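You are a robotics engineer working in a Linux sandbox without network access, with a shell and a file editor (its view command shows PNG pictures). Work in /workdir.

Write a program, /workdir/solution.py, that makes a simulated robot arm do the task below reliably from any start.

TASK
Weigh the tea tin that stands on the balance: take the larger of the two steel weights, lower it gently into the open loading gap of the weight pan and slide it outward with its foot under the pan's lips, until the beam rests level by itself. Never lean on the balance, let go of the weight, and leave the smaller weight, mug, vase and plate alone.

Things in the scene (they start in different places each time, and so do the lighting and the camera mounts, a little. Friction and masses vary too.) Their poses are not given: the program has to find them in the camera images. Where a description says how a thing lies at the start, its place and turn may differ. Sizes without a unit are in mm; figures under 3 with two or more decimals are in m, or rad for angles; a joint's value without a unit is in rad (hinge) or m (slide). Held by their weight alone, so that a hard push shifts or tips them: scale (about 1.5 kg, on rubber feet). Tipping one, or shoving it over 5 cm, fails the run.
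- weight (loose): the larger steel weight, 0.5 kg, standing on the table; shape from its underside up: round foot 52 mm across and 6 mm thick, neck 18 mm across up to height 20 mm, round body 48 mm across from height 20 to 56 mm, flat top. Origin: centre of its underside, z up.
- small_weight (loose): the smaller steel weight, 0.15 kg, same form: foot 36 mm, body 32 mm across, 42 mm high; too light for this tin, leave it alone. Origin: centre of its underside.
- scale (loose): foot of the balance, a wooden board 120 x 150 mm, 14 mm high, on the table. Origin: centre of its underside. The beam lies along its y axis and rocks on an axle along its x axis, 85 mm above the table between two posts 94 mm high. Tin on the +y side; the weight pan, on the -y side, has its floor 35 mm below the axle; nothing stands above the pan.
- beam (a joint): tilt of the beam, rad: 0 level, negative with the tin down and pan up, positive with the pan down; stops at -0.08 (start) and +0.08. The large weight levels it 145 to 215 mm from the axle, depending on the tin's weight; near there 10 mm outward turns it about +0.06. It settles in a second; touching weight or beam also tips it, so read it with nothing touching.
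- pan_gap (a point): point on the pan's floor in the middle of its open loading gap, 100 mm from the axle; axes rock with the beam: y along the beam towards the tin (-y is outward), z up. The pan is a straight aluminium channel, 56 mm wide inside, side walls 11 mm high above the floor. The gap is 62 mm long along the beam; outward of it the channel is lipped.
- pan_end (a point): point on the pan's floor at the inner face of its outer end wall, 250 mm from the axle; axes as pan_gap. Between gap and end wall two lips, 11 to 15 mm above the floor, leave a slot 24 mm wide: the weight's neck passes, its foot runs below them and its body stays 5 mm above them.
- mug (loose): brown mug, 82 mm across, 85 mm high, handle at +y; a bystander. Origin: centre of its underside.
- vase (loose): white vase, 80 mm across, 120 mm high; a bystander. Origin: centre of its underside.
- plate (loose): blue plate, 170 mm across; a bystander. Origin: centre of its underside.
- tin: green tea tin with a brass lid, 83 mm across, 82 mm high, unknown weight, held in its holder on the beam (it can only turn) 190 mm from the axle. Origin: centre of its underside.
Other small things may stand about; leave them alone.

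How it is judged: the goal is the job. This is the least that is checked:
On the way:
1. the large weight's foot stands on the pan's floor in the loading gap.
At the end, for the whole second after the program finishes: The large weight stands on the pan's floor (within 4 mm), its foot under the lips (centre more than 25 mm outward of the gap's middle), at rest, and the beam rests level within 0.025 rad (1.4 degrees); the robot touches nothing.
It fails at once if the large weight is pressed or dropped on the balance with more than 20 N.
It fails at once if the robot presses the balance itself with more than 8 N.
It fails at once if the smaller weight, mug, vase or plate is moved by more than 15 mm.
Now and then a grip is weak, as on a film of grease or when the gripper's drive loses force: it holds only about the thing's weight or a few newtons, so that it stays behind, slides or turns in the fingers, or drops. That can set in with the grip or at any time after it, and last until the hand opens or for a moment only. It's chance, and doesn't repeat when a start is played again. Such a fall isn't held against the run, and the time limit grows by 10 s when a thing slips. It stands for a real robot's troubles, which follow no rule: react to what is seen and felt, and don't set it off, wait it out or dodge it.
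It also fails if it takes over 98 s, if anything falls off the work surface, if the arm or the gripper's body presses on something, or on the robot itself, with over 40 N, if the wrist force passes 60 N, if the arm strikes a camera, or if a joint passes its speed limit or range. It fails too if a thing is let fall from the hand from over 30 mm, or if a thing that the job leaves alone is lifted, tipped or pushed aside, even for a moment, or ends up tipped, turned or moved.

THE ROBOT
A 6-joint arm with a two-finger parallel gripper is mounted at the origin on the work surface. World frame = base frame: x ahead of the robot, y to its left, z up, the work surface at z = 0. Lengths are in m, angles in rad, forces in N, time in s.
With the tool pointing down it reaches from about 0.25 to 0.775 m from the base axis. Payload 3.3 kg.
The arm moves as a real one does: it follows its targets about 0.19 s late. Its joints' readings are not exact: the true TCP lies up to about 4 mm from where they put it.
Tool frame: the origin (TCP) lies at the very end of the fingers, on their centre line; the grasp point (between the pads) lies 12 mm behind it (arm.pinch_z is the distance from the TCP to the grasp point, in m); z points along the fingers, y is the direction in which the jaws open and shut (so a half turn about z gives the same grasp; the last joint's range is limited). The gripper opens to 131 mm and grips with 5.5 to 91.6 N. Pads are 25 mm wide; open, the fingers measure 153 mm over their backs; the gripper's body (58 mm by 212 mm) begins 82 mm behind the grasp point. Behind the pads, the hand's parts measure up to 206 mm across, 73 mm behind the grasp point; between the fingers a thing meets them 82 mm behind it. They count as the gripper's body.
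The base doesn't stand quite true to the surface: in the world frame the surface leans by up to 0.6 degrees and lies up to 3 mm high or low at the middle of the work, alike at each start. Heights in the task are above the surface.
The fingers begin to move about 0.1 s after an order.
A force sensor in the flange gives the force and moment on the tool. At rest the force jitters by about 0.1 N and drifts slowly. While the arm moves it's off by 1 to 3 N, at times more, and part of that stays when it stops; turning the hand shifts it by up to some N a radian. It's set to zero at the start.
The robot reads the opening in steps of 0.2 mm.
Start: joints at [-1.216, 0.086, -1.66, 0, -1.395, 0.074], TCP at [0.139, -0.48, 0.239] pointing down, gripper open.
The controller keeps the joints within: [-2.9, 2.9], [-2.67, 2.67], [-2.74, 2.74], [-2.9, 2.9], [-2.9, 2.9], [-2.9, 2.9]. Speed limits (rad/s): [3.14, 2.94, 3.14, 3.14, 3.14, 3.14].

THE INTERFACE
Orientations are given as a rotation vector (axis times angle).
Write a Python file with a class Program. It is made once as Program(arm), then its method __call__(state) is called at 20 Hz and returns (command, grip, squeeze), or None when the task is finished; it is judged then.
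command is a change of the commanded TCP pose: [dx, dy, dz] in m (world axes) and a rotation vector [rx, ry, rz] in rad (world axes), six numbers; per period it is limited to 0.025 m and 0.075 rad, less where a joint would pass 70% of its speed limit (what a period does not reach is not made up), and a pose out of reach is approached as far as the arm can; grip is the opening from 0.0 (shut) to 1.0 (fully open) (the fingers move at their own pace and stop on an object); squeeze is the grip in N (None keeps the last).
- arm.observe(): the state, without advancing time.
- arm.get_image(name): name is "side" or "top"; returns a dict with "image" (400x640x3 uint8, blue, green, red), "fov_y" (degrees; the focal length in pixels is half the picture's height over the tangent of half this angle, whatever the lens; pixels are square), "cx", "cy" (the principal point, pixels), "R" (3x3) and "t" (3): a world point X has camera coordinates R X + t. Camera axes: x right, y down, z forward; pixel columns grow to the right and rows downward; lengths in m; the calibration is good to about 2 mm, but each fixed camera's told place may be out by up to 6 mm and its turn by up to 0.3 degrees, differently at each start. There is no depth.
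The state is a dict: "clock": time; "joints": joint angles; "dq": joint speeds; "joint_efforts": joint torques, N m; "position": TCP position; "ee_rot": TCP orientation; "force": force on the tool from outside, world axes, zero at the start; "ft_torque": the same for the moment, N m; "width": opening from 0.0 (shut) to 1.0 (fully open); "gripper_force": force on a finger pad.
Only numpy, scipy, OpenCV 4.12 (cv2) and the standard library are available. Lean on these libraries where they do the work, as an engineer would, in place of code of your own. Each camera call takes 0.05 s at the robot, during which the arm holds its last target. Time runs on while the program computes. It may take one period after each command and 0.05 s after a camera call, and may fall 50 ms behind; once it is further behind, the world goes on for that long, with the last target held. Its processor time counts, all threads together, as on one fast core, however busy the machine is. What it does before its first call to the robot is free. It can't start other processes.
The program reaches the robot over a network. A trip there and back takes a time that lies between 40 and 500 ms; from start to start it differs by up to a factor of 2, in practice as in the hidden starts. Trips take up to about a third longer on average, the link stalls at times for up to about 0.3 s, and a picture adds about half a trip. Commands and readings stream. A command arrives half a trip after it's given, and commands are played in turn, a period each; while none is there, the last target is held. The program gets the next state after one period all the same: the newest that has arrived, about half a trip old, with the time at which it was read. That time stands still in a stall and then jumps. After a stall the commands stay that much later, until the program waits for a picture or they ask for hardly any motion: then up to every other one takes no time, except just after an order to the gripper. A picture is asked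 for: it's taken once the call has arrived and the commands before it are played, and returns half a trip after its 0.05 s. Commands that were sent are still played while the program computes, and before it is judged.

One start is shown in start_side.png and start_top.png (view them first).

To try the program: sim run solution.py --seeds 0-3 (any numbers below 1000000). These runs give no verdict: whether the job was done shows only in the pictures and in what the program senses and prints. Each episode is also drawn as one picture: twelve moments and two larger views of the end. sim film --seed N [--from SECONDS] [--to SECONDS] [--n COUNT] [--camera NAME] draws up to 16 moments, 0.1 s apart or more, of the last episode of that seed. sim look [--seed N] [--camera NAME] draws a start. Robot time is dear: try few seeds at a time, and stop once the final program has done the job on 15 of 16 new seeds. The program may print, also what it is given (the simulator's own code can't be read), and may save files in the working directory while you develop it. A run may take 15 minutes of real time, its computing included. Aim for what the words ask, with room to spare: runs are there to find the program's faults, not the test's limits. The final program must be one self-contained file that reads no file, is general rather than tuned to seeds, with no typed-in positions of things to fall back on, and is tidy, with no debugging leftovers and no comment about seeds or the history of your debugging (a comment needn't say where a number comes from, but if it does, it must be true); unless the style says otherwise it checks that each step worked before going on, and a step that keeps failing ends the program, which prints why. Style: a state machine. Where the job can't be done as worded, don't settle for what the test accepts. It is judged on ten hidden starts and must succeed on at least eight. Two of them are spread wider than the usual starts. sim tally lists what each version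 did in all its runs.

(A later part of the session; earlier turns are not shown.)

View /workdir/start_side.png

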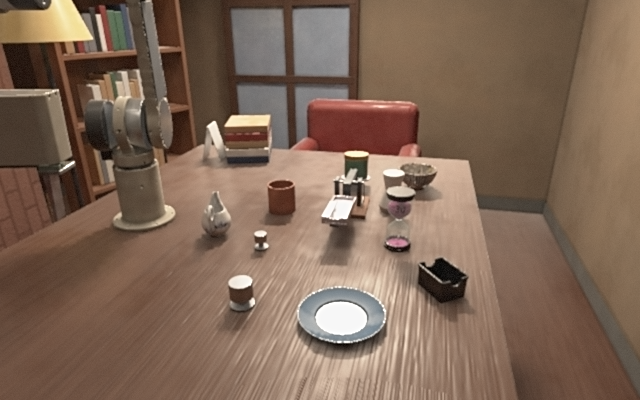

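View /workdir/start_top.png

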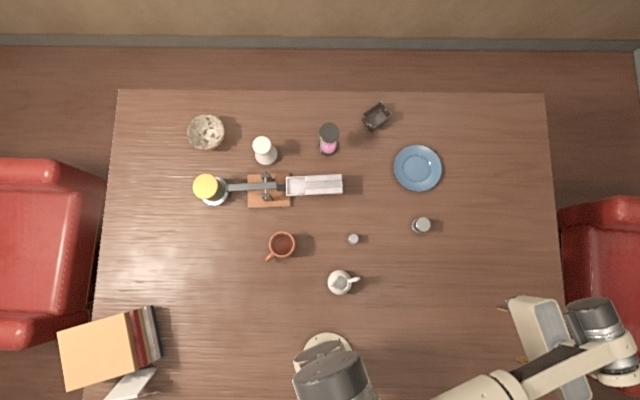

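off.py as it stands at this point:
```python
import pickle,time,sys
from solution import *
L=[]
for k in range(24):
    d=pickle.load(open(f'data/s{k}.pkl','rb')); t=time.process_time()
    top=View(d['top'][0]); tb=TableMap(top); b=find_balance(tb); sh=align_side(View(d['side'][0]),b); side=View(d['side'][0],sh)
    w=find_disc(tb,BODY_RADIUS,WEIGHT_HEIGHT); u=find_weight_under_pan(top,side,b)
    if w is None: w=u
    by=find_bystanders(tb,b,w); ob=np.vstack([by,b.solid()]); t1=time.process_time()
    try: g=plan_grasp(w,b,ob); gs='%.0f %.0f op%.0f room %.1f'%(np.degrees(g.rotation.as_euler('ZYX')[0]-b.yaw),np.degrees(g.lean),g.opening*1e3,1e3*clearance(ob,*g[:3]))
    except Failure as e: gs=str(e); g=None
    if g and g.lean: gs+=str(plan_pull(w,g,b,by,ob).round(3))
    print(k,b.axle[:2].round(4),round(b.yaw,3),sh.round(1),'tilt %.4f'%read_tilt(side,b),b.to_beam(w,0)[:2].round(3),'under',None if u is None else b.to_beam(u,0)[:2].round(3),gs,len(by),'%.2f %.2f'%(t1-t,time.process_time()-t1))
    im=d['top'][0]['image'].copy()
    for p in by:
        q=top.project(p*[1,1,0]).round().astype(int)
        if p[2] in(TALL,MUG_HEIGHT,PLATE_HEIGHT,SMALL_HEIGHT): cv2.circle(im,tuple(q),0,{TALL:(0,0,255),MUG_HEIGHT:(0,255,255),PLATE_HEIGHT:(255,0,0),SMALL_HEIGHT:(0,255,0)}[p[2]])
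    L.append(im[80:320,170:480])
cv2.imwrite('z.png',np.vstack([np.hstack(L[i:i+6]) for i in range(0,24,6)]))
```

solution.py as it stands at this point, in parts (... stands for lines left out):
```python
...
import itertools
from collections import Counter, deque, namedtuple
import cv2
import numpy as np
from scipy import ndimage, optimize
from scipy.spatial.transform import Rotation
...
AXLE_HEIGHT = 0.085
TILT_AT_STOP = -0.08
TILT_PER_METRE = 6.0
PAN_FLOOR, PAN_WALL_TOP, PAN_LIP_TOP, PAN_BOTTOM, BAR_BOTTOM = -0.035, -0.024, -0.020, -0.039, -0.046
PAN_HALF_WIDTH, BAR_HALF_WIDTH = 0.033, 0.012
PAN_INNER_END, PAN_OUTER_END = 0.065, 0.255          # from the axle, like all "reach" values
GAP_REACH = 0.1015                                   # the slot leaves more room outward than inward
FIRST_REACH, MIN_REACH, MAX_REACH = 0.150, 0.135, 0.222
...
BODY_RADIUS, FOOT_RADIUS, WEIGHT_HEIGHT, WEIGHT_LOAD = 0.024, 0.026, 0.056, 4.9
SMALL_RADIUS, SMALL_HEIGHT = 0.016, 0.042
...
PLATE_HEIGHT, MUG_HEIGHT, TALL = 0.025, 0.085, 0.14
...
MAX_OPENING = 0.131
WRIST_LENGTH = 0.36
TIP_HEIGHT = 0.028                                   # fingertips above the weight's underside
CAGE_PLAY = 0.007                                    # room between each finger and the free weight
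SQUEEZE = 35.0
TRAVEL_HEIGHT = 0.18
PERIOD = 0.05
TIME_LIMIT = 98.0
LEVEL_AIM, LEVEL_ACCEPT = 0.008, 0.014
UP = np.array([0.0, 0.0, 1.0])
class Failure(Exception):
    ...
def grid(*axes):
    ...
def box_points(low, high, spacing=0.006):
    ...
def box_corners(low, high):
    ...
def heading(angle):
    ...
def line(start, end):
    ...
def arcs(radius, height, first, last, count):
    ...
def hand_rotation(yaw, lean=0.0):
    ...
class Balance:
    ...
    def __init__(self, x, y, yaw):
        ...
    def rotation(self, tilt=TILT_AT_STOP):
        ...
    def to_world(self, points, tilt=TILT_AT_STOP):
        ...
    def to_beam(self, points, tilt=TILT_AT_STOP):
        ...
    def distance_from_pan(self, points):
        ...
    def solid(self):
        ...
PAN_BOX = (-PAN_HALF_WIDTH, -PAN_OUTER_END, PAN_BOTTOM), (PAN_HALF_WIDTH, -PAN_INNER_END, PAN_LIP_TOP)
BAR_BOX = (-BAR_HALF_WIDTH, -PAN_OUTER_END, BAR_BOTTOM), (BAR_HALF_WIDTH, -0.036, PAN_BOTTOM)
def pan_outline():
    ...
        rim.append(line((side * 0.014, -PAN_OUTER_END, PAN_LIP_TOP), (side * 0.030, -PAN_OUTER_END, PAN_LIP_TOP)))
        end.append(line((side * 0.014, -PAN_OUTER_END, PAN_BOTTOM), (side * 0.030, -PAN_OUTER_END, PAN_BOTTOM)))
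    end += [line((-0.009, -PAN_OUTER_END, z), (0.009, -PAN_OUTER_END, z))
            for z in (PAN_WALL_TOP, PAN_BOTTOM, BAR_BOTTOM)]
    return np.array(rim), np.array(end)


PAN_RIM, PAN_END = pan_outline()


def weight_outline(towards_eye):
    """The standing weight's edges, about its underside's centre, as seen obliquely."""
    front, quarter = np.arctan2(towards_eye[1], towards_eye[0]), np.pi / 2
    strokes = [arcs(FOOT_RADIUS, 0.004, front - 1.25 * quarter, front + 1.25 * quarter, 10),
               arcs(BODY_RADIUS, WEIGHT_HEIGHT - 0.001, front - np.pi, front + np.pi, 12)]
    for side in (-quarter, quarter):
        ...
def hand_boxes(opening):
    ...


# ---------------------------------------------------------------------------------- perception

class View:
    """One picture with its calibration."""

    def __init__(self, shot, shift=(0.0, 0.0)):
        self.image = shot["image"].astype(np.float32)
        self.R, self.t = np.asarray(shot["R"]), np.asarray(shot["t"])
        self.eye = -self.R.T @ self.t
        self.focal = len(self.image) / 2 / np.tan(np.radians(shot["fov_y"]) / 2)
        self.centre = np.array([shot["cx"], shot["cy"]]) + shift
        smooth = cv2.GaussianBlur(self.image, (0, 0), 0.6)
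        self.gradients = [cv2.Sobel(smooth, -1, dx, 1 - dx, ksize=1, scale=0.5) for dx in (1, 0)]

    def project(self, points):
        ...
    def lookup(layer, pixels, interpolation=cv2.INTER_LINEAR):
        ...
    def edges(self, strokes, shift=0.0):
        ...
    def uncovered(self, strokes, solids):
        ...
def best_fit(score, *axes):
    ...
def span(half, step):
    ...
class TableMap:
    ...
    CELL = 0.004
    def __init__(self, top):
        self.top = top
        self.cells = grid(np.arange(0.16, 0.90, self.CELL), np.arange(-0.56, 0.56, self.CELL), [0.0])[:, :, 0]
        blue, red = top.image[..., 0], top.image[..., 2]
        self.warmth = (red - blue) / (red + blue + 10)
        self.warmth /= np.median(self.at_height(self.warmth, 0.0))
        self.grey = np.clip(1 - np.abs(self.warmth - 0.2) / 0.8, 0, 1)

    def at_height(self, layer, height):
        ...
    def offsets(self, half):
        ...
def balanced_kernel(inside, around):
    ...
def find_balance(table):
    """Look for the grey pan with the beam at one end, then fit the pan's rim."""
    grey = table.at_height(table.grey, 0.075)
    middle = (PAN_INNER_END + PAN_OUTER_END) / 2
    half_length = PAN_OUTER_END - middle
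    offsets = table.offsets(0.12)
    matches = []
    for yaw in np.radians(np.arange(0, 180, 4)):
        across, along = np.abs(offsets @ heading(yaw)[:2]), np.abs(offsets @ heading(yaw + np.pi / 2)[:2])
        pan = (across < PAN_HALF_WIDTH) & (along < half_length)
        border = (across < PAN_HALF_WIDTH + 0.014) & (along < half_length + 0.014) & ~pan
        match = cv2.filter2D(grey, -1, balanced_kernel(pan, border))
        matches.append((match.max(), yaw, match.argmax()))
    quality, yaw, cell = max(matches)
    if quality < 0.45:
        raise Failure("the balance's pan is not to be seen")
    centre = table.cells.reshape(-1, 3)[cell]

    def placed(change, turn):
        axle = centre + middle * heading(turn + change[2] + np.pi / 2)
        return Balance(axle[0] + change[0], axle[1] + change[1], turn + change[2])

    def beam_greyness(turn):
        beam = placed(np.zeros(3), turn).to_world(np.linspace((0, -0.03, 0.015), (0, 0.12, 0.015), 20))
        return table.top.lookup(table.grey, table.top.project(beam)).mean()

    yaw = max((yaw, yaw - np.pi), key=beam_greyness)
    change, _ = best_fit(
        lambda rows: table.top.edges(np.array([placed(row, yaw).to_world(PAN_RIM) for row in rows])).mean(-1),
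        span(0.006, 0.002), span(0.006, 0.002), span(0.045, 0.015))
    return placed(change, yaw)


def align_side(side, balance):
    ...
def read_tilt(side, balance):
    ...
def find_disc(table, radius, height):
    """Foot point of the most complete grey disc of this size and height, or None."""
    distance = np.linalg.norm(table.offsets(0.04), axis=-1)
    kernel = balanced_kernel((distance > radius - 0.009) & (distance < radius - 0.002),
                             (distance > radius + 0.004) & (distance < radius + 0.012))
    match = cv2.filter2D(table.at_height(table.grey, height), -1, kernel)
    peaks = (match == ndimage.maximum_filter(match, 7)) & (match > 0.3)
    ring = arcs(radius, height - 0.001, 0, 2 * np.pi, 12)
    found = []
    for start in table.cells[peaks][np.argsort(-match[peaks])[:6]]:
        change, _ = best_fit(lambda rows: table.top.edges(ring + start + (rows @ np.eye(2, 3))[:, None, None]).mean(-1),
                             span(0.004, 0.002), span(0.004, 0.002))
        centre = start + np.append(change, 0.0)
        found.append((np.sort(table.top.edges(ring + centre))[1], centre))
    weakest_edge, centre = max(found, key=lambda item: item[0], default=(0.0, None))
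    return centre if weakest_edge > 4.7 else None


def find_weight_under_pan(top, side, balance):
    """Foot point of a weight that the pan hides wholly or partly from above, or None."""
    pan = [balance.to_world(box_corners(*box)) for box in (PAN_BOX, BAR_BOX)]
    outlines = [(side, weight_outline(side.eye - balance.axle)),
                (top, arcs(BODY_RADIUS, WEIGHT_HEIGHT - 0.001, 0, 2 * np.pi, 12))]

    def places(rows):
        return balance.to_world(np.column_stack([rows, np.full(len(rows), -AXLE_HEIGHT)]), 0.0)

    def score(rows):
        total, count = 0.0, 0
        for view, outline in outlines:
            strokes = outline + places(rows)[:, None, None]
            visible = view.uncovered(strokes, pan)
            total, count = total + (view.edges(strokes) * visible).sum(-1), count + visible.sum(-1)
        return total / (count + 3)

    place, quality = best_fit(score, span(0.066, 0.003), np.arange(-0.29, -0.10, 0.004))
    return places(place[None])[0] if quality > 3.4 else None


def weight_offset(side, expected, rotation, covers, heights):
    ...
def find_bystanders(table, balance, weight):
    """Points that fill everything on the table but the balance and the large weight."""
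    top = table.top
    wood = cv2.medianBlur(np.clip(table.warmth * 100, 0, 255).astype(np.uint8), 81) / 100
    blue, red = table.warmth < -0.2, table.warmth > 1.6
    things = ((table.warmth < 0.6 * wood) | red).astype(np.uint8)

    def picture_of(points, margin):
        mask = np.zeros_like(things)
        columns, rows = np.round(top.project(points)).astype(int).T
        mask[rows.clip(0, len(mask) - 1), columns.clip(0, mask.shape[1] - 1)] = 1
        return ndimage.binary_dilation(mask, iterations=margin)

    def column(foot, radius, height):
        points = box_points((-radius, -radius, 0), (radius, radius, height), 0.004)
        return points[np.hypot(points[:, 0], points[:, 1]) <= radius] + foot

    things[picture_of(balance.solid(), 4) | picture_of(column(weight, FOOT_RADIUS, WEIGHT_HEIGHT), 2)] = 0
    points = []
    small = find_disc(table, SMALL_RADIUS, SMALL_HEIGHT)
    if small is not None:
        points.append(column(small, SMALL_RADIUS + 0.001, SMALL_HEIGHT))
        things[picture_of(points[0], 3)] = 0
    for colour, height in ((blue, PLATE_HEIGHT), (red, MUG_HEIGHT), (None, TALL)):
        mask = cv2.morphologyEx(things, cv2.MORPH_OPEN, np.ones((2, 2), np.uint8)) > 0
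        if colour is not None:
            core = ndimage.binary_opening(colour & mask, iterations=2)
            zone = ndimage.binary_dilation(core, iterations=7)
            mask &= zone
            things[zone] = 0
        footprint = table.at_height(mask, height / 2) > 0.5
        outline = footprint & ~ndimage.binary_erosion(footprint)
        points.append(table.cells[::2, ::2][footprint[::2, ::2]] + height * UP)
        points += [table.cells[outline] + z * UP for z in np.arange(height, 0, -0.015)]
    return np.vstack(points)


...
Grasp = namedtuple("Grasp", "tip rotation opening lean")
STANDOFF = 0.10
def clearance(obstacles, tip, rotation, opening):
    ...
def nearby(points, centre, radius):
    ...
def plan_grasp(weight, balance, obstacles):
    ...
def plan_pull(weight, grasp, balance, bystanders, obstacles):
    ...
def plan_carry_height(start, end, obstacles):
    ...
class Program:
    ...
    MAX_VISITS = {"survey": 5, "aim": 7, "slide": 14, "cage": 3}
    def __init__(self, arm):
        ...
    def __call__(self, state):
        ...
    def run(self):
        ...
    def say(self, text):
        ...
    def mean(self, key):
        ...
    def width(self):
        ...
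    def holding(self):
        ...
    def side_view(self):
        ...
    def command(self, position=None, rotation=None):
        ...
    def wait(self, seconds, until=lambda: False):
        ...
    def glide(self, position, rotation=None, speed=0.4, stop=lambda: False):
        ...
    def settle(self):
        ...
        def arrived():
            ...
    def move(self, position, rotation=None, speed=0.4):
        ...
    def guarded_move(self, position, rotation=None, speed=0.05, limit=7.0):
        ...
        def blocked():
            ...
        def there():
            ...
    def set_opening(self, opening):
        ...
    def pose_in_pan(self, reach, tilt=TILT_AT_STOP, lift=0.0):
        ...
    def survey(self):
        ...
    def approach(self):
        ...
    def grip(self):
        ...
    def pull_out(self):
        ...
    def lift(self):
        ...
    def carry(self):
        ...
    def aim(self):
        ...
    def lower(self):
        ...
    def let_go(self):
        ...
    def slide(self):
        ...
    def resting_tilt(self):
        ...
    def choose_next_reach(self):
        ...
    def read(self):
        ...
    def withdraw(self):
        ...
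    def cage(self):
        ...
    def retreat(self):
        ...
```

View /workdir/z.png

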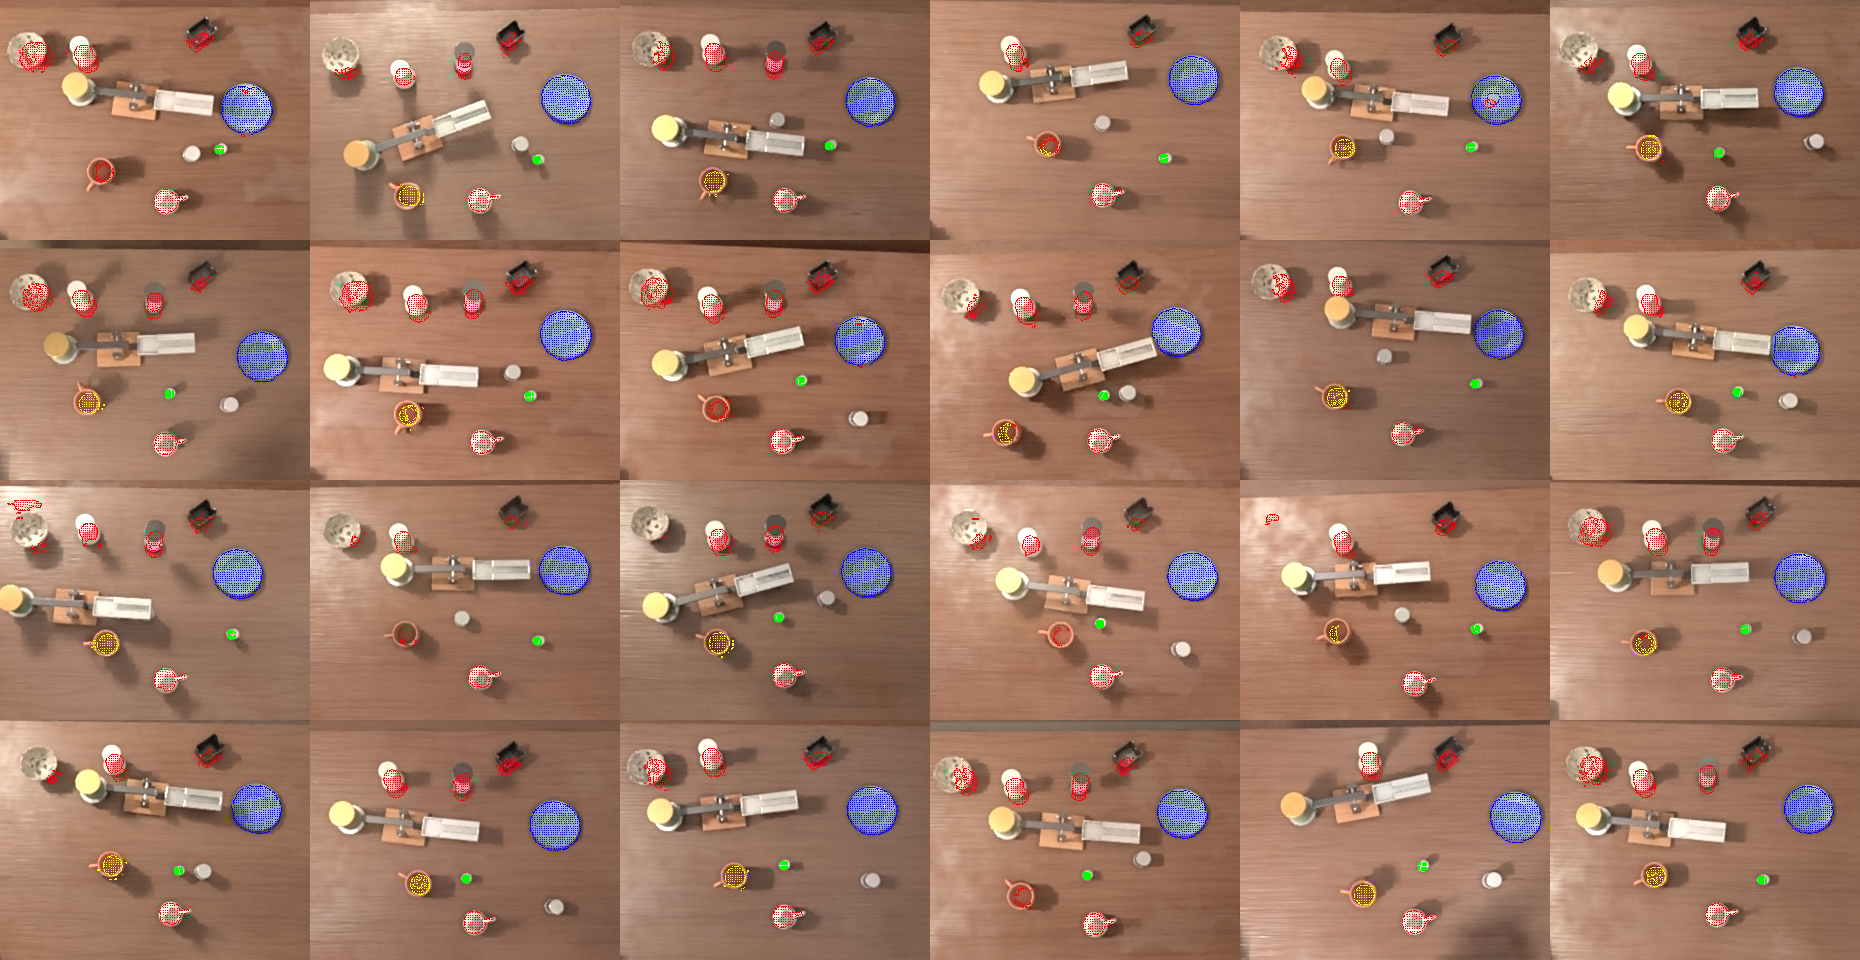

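```bash
cd /workdir; cat > o2.py <<'E'
import pickle
from solution import *
poses=pickle.load(open('poses.pkl','rb'));L=[]
for k in (5,13,22,1):
    d=pickle.load(open(f'data/s{k}.pkl','rb')); top=View(d['top'][0]); b=find_balance(TableMap(top))
    c=top.project(b.to_world([0,-.09,0])).astype(int);Z=8
    im=cv2.resize(d['top'][0]['image'][c[1]-25:c[1]+25,c[0]-58:c[0]+58],None,fx=Z,fy=Z,interpolation=cv2.INTER_NEAREST)
    for bb,col in((b,(0,0,255)),(Balance(*poses[k]),(255,0,0))):
        for q in (top.project(bb.to_world(PAN_RIM))-c+[58.5,25.5]).reshape(-1,2)*Z: cv2.circle(im,tuple(q.astype(int)),1,col,-1)
    L.append(im)
M=[]
for k in (0,13,15,14,9,12):
    d=pickle.load(open(f'data/s{k}.pkl','rb')); I=d['top'][0]['image'].astype(np.float32)[100:320,160:469]
    r=(I[...,2]-I[...,1])/(I[...,2]+I[...,1]+10); M.append(cv2.cvtColor((r/np.median(r)*100).clip(0,255).astype(np.uint8),cv2.COLOR_GRAY2BGR))
cv2.imwrite('z.png',np.vstack([np.hstack(L[:2])[:,:1854],np.hstack(L[2:])[:,:1854],np.hstack(M)]))
E
python3 o2.py
```

View /workdir/z.png

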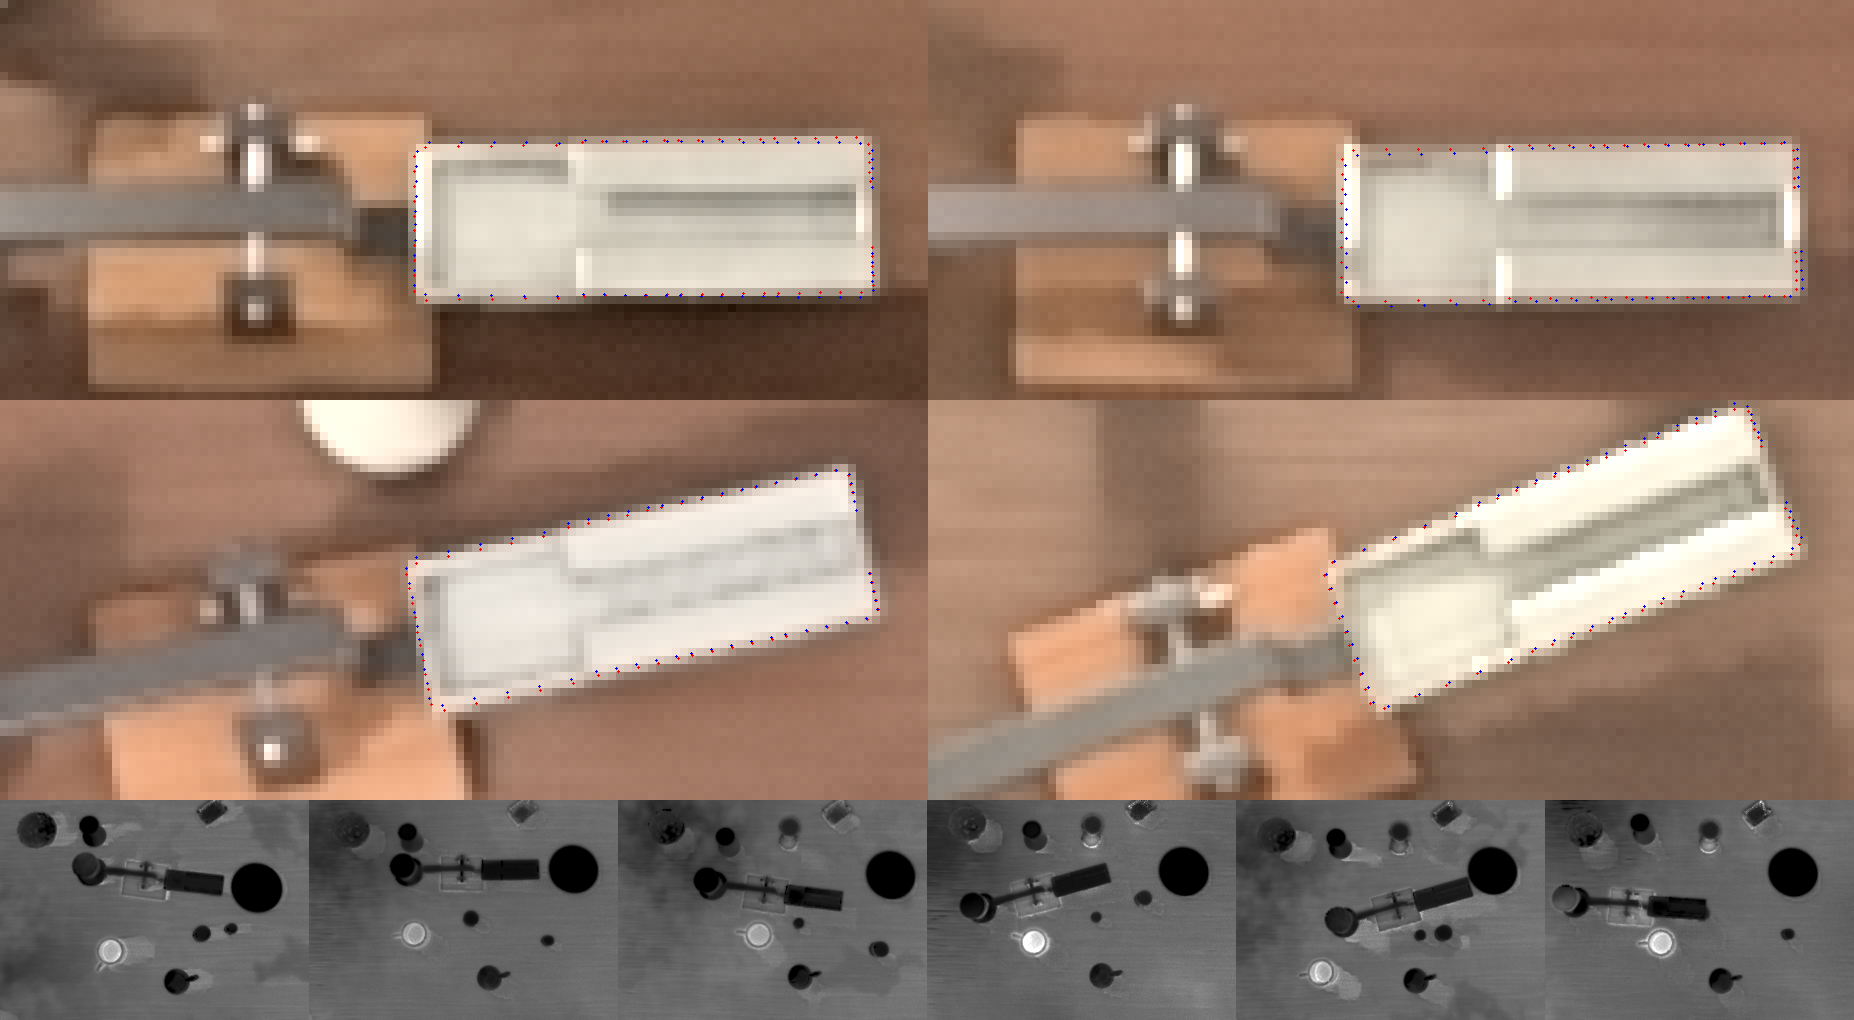

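```bash
cd /workdir; python3 - <<'E'
s=open('solution.py').read()
s=s.replace('''def __init__(self, shot, shift=(0.0, 0.0)):''','''def __init__(self, shot, shift=(0.0, 0.0)):''')
s=s.replace("(0, 0), 0.6)","(0, 0), 0.75)")
s=s.replace('''    change, _ = best_fit(
        lambda rows: table.top.edges(np.array([placed(row, yaw).to_world(PAN_RIM) for row in rows])).mean(-1),''','''    strokes = np.concatenate([PAN_RIM * (1.03, 1, 1), BEAM_EDGES])   # the bright pan looks a little wide
    change, _ = best_fit(
        lambda rows: table.top.edges(np.array([placed(row, yaw).to_world(strokes) for row in rows])).mean(-1),''')
s=s.replace('''PAN_RIM, PAN_END = pan_outline()
''','''PAN_RIM, PAN_END = pan_outline()
BEAM_EDGES = np.array([line((x, y, 0.003), (x, y + 0.03, 0.003)) for x in (-0.013, 0.013) for y in (0.02, 0.055, 0.09)])
''')
a=s.index("    wood = cv2.medianBlur"); b=s.index("    def picture_of")
s=s[:a]+'''    wood = cv2.medianBlur(np.clip(table.warmth * 100, 0, 255).astype(np.uint8), 81) / 100
    unlike_wood = ndimage.binary_opening(table.warmth < 0.6 * wood, np.ones((2, 2)))

'''+s[b:]
s=s.replace("mask = np.zeros_like(things)","mask = np.zeros_like(unlike_wood)").replace("mask.shape[1] - 1)] = 1","mask.shape[1] - 1)] = True")
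a=s.index("    things[picture_of(balance"); b=s.index("        footprint = table.at_height")
s=s[:a]+'''    known = picture_of(balance.solid(), 4) | picture_of(column(weight, FOOT_RADIUS, WEIGHT_HEIGHT), 2)
    points = []
    small = find_disc(table, SMALL_RADIUS, SMALL_HEIGHT)
    if small is not None:
        points.append(column(small, SMALL_RADIUS + 0.001, SMALL_HEIGHT))
        known |= picture_of(points[0], 3)
    blue = ndimage.binary_opening(table.warmth < -0.1, iterations=2)
    plate = ndimage.binary_fill_holes(ndimage.binary_dilation(ndimage.binary_closing(blue, iterations=3)))
    # Only the mug's inside stands out from the wood; the margin takes in its wall and handle.
    red = ndimage.binary_opening((table.redness > 1.55) & ~known, iterations=3)
    mug = ndimage.distance_transform_edt(~red) <= 9
    other = unlike_wood & ~known & ~mug & ~ndimage.binary_dilation(plate, iterations=3)
    for mask, height in ((plate, PLATE_HEIGHT), (mug, MUG_HEIGHT), (other, TALL)):
'''+s[b:]
a=s.index("        blue, red = top.image"); b=s.index("        self.grey =")
s=s[:a]+'''        blue, green, red = cv2.split(top.image)
        ratios = (red - blue) / (red + blue + 10), (red - green) / (red + green + 10)
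        self.warmth, self.redness = (ratio / np.median(self.at_height(ratio, 0.0)) for ratio in ratios)
'''+s[b:]
s=s.replace("    return places(place[None])[0] if quality > 3.4 else None","    global Q; Q=quality\n    return places(place[None])[0] if quality > 3.4 else None")
open('solution.py','w').write(s)
s=open('off.py').read()
s=s.replace("from solution import *","from solution import *\nimport solution")
s=s.replace("    print(k,","""    st=np.concatenate([PAN_RIM,PAN_END]); c=b.to_world([0,-.16,0],0)
    def bb(y): a=c+.16*heading(b.yaw+y+np.pi/2); return Balance(a[0],a[1],b.yaw+y)
    q,_=best_fit(lambda R:np.array([side.edges(bb(r[0]).to_world(st),r[1:]).mean() for r in R]),span(.02,.01),span(.5,.5),span(.5,.5))
    print(k,'dyaw %.3f Q %.1f'%(q[0],solution.Q),""")
open('off.py','w').write(s)
E
OMP_NUM_THREADS=1 python3 off.py
cat > dbg_tail.py <<'E'

import pickle, time
_P = Program
class Arm:
    def __init__(s, arm, prog): s.a=arm; s.p=prog
    def observe(s): return s.a.observe()
    def get_image(s, n):
        im=s.a.get_image(n); p=s.p
        p.pics.append(dict(cam=n,shot=im,st=p.state,step=p.stepname(),rot=p.rotation.as_quat(),bias=p.bias,reach=p.reach)); return im
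class Program(_P):
    def __init__(s, arm):
        s.pics=[]; s.log=[]; s.extra={}
        super().__init__(Arm(arm,s))
    def stepname(s):
        f=s.machine.gi_frame
        return f.f_locals.get('name') if f else None
    def __call__(s, st):
        c=super().__call__(st)
        s.log.append(dict(st,cmd=s.position.copy(),step=s.stepname(),op=s.opening))
        if c is None:
            fn='/workdir/data/r_%d.pkl'%(time.time()*1e6%1e12)
            pickle.dump(dict(log=s.log,pics=s.pics,bal=(*s.balance.axle[:2],s.balance.yaw),shift=s.side_shift,extra=s.extra),open(fn,'wb')); print(fn)
        return c
    def lower(s):
        if PROBE:
            yield from s.move(*s.pose_in_pan(GAP_REACH,lift=0.03)); s.side_view()
            yield from s.move(*s.pose_in_pan(GAP_REACH,lift=0.018),speed=.05); yield from s.wait(.2); s.side_view()
        n=yield from super().lower()
        if PROBE and n==s.let_go:
            yield from s.move(s.pose_in_pan(GAP_REACH,lift=0.003)[0],speed=.03); c=s.position.copy(); out=[]
            for d in ((1,0,0),(-1,0,0),(0,1,0)):
                d=s.balance.rotation().apply(d); yield from s.wait(.4); m0=s.mean('ft_torque')
                while np.linalg.norm(s.state['ft_torque']-m0)<.25 and np.linalg.norm(s.position-c)<.014: yield s.command(s.position+d*.0002)
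                out.append((s.state['position']-c)@d*1e3); yield from s.move(c,speed=.03)
            print('PROBE room +x %.1f -x %.1f inward %.1f => off across %.1f along %.1f'%(*out,(out[1]-out[0])/2,6.5-out[2]))
            s.extra['probe']=(c,out,s.hold.copy())
            yield from s.move(s.pose_in_pan(GAP_REACH)[0],speed=.02)
        return n
    def withdraw(s):
        n=yield from super().withdraw()
        if n is None and PARK:
            yield from s.glide(s.position+.08*UP); yield from s.move(*s.park,speed=.5); s.arm.get_image('top'); print('parked tilt',read_tilt(s.side_view(),s.balance))
        return n
E
cat > go.sh <<'E'
#!/bin/bash
# usage: go.sh seeds PROBE PARK
(cat solution.py; echo "PROBE=$2; PARK=$3"; cat dbg_tail.py; [ -n "$4" ] && cat $4) > dbg.py
sim run dbg.py --seeds $1 > last.log; python3 - <<'P'
import re,os
t=open('last.log').read(); print(t)
for blk in re.split(r'(?m)^(?=seed \d+:)',t):
    m=re.match(r'seed (\d+):.*?(/workdir/data/r_\d+.pkl)',blk,re.S)
    if m: os.rename(m[2],f'data/r{m[1]}.pkl')
P
E
chmod +x go.sh
```

View /workdir/z.png

```text
0 dyaw -0.006 Q 2.8 [0.5987 0.0676] -0.143 [-2.2 -0.9] tilt -0.0760 [-0.16  -0.212] under None 0 0 op76 room 33.0 5893 0.66 0.04
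1 dyaw 0.005 Q 2.9 [0.4667 0.1833] 0.323 [1.  2.7] tilt -0.0766 [-0.144 -0.325] under None 0 0 op76 room 33.0 5415 0.62 0.03
2 dyaw 0.008 Q 4.0 [0.4614 0.1648] -0.104 [-0.6 -0. ] tilt -0.0778 [ 0.084 -0.163] under [ 0.069 -0.126] 0 0 op76 room 33.0 6355 0.59 0.05
3 dyaw 0.006 Q 4.1 [0.6369 0.1449] 0.133 [0.6 0.3] tilt -0.0785 [-0.164 -0.158] under [-0.017 -0.087] -0 0 op76 room 33.0 4298 0.61 0.03
4 dyaw 0.014 Q 3.3 [0.5924 0.0987] -0.116 [ 1.  -0.2] tilt -0.0763 [-0.119 -0.064] under None -0 0 op76 room 28.0 5385 0.63 0.05
5 dyaw 0.001 Q 2.4 [0.5818 0.0852] -0.014 [ 0.4 -1.4] tilt -0.0786 [-0.141 -0.455] under None 0 0 op76 room 33.0 5031 0.60 0.03
6 dyaw 0.001 Q 2.2 [0.5689 0.1263] 0.041 [ 1.5 -1.5] tilt -0.0796 [-0.205 -0.37 ] under None 0 0 op76 room 33.0 6948 0.61 0.03
7 dyaw -0.003 Q 4.2 [0.4657 0.2408] -0.033 [-0.7 -0.9] tilt -0.0782 [ 0.029 -0.375] under [-0.003 -0.288] -0 0 op76 room 30.5 6605 0.59 0.03
8 dyaw 0.002 Q 3.9 [0.5385 0.1579] 0.237 [-0.4  0.6] tilt -0.0747 [-0.307 -0.389] under [-0.033 -0.086] 0 0 op76 room 33.0 6794 0.58 0.02
9 dyaw -0.005 Q 2.5 [0.5034 0.0268] 0.235 [-4.  -0.8] tilt -0.0791 [-0.123 -0.135] under None 0 0 op76 room 15.9 5933 0.57 0.04
10 dyaw 0.001 Q 2.5 [0.6431 0.0022] -0.082 [ 0.8 -4.1] tilt -0.0770 [-0.134  0.021] under None 0 0 op76 room 33.0 5475 0.61 0.04
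11 dyaw 0.011 Q 2.7 [0.5937 0.0601] -0.138 [ 2.7 -1.6] tilt -0.0775 [-0.171 -0.347] under None 0 0 op76 room 33.0 5012 0.67 0.03
12 dyaw 0.015 Q 3.7 [0.5007 0.2771] -0.071 [-2.6 -0.3] tilt -0.0781 [-0.006 -0.242] under [-0.006 -0.242] 79 55 op74 room 15.9[-0.026 -0.076  0.   ] 6479 0.61 0.40
13 dyaw -0.002 Q 3.8 [0.6192 0.0541] -0.026 [-2.9 -2.1] tilt -0.0787 [-0.164 -0.033] under [ 0.023 -0.076] 0 0 op76 room 33.0 3942 0.60 0.03
14 dyaw 0.009 Q 2.6 [0.5176 0.2025] 0.278 [-0.8  2.2] tilt -0.0780 [-0.108 -0.357] under None 0 0 op76 room 33.0 5259 0.60 0.03
15 dyaw 0.011 Q 3.3 [0.5339 0.0879] -0.131 [0.4 0.3] tilt -0.0783 [-0.135 -0.409] under None -0 0 op76 room 33.0 5568 0.66 0.03
16 dyaw 0.005 Q 3.6 [0.6136 0.1564] 0.016 [ 1.4 -0.7] tilt -0.0776 [-0.139 -0.159] under [ 0.021 -0.086] -0 0 op76 room 33.0 4465 0.60 0.04
17 dyaw 0.002 Q 2.7 [0.5886 0.1473] 0.035 [0.5 0.6] tilt -0.0763 [-0.214 -0.436] under None -0 0 op76 room 33.0 6689 0.63 0.03
18 dyaw 0.015 Q 2.9 [0.6593 0.0608] -0.117 [ 0.2 -2.4] tilt -0.0785 [-0.236 -0.23 ] under None 0 0 op76 room 17.3 4874 0.61 0.04
19 dyaw 0.000 Q 3.1 [0.5834 0.2149] -0.117 [-1.7  0.3] tilt -0.0764 [-0.212 -0.539] under None -0 0 op76 room 33.0 5163 0.62 0.03
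20 dyaw -0.001 Q 4.0 [0.6137 0.1735] 0.108 [-0.1  0.8] tilt -0.0754 [-0.296 -0.483] under [ 0.02  -0.105] 0 0 op76 room 33.0 5820 0.65 0.03
21 dyaw 0.000 Q 7.4 [0.5745 0.0736] -0.108 [-3.8  1.6] tilt -0.0763 [-0.076 -0.28 ] under [-0.076 -0.28 ] -0 0 op76 room 30.6 6410 0.63 0.04
22 dyaw -0.007 Q 3.6 [0.657  0.1582] 0.176 [-1.  -2.9] tilt -0.0795 [-0.353 -0.4  ] under [-0.017 -0.077] 0 0 op76 room 33.0 4236 0.60 0.03
23 dyaw 0.004 Q 5.0 [0.5483 0.1971] -0.098 [-2.7 -0.7] tilt -0.0769 [ 0.015 -0.227] under [ 0.015 -0.227] 66 75 op74 room 13.8[ 0.073 -0.052  0.   ] 6780 0.59 0.38
```

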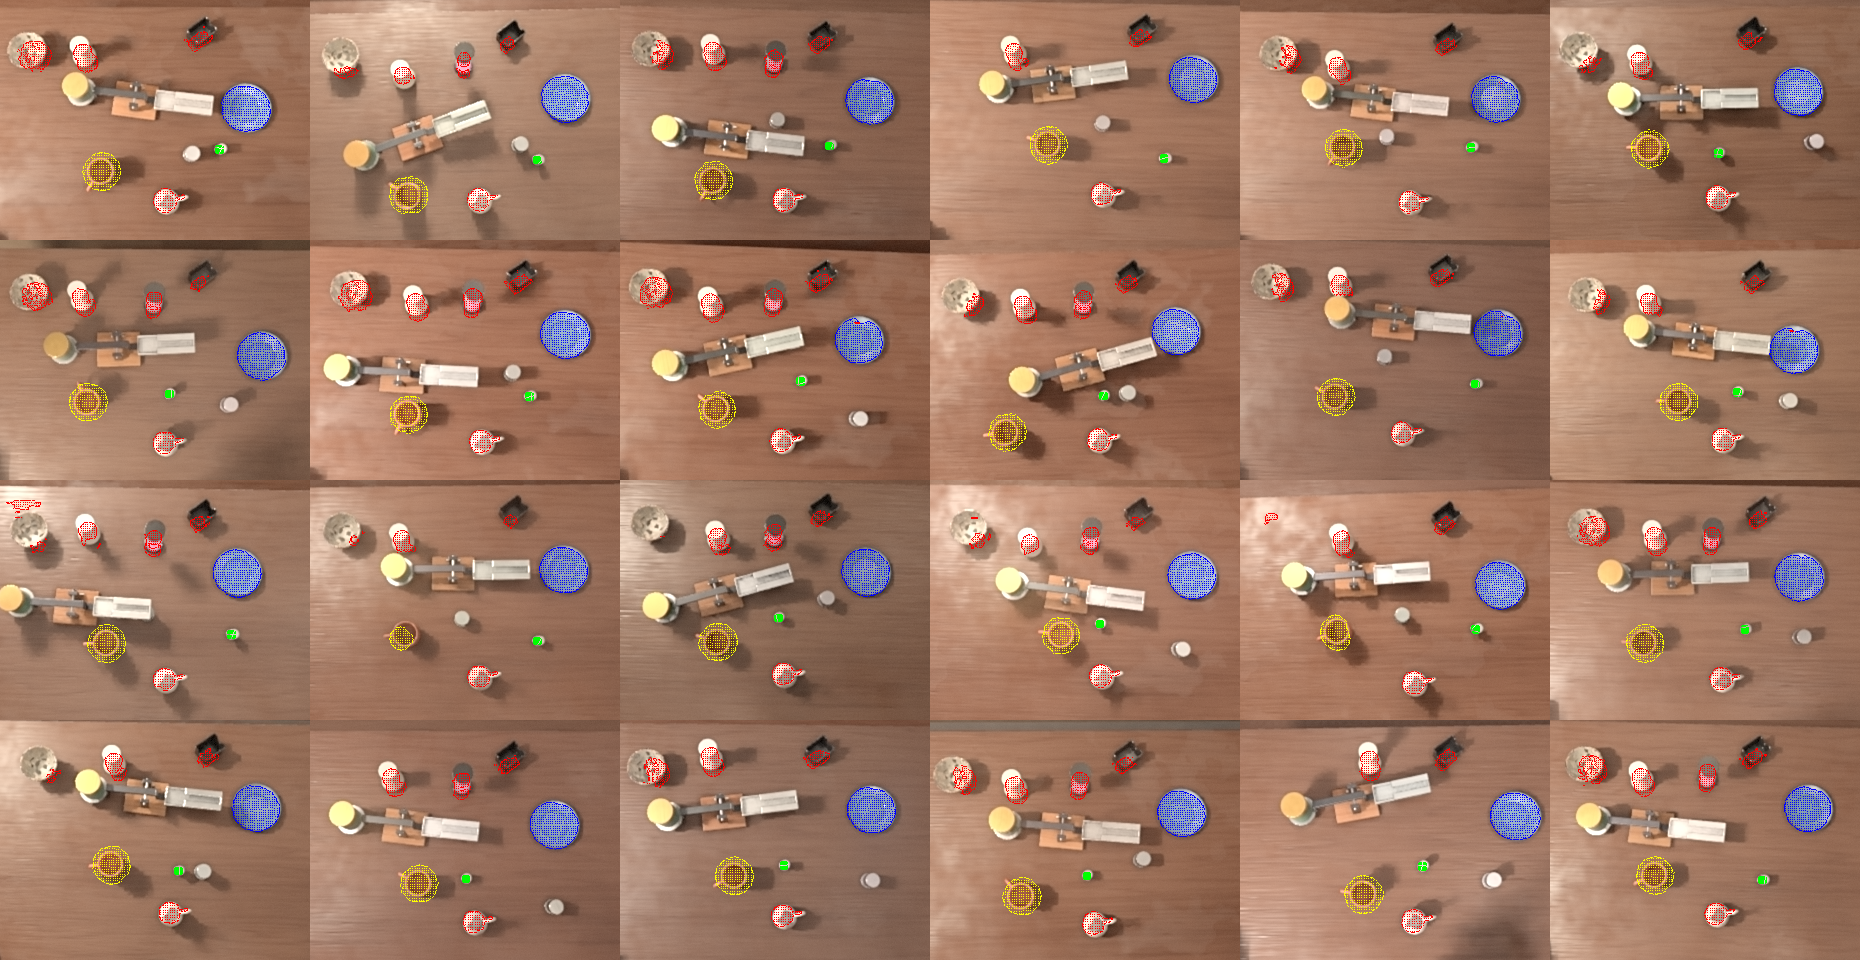

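```bash
cd /workdir; sed -i 's/table.redness > 1.55/table.redness > 1.45/' solution.py; time ./go.sh 0-3 True True
```

```text
seed 0: ran (24.04 s, 0.22 s of it while the program computed)
  peaks (forces smoothed over 0.04 s; joint_speed as a share of its limit): {'wrist_N': 6.45, 'joint_speed': 0.33}
  printed:
      0.0 s  balance at [0.599 0.068], turned -0.14; weight at [ 0.41 -0.12]
      7.9 s  gripped; the weight stood -0.6 mm off centre
     11.5 s  the weight hangs +4.0 mm across, +1.5 mm up (fit 6.8)
     19.8 s  touched 3.9 mm above the floor, [2.1 0.3 4.5]
     22.5 s  giving up: the arm does not reach its target
    /workdir/data/r_219138186990.pkl
seed 1: ran (54.66 s, 0.24 s of it while the program computed)
  peaks (forces smoothed over 0.04 s; joint_speed as a share of its limit): {'wrist_N': 6.47, 'joint_speed': 0.35}
  printed:
      0.0 s  balance at [0.467 0.183], turned 0.32; weight at [ 0.433 -0.171]
      7.5 s  gripped; the weight stood +8.3 mm off centre
     11.6 s  the weight hangs +2.3 mm across, +0.9 mm up (fit 4.7)
     20.0 s  touched 1.7 mm above the floor, [-0.6 -0.3  4.1]
    PROBE room +x 3.3 -x 0.7 inward 5.5 => off across -1.3 along 1.0
     33.7 s  weight at 150.0 mm: tilt -0.076
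     37.1 s  weight at 168.0 mm: tilt -0.076
     40.8 s  weight at 186.0 mm: tilt +0.013
     43.9 s  weight at 183.8 mm: tilt +0.015
     46.7 s  weight at 181.2 mm: tilt -0.006
     49.4 s  done: the beam rests at -0.006 with the weight 181 mm from the axle
    parked tilt -0.005349999999999922
    /workdir/data/r_219162394253.pkl
seed 2: ran (47.8 s, 0.2 s of it while the program computed)
  peaks (forces smoothed over 0.04 s; joint_speed as a share of its limit): {'wrist_N': 6.74, 'joint_speed': 0.4}
  printed:
      0.0 s  balance at [0.461 0.165], turned -0.10; weight at [ 0.528 -0.006]
      7.7 s  gripped; the weight stood +0.3 mm off centre
     10.8 s  the weight hangs -1.9 mm across, +3.6 mm up (fit 5.8)
     18.8 s  touched 3.2 mm above the floor, [-0.7  0.2  5.3]
    PROBE room +x 0.7 -x 3.2 inward 4.5 => off across 1.3 along 2.0
     33.1 s  weight at 150.0 mm: tilt -0.076
     36.5 s  weight at 168.0 mm: tilt -0.069
     40.1 s  weight at 179.5 mm: tilt -0.004
     42.7 s  done: the beam rests at -0.004 with the weight 179 mm from the axle
    parked tilt -0.00369999999999992
    /workdir/data/r_219155422347.pkl
seed 3: ran (50.18 s, 0.18 s of it while the program computed)
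  peaks (forces smoothed over 0.04 s; joint_speed as a share of its limit): {'wrist_N': 6.47, 'joint_speed': 0.36}
  printed:
      0.0 s  balance at [0.637 0.145], turned 0.13; weight at [ 0.495 -0.034]
      7.5 s  gripped; the weight stood -5.7 mm off centre
     10.8 s  the weight hangs +1.5 mm across, -4.8 mm up (fit 6.7)
     20.7 s  touched -2.6 mm above the floor, [-0.8  0.5  2.8]
    PROBE room +x 2.2 -x 2.6 inward 4.5 => off across 0.2 along 2.0
     34.9 s  weight at 150.0 mm: tilt -0.080
     38.4 s  weight at 168.0 mm: tilt -0.070
     42.1 s  weight at 179.7 mm: tilt -0.007
     44.7 s  done: the beam rests at -0.006 with the weight 180 mm from the axle
    parked tilt -0.005974999999999923
    /workdir/data/r_219158849575.pkl
seed 0 drawn, picture: /workdir/pics/film_29_0.png
seed 1 drawn, picture: /workdir/pics/film_29_1.png
seed 2 drawn, picture: /workdir/pics/film_29_2.png
seed 3 drawn, picture: /workdir/pics/film_29_3.png
4 run


real	1m0.028s
user	0m0.079s
sys	0m0.030s
```

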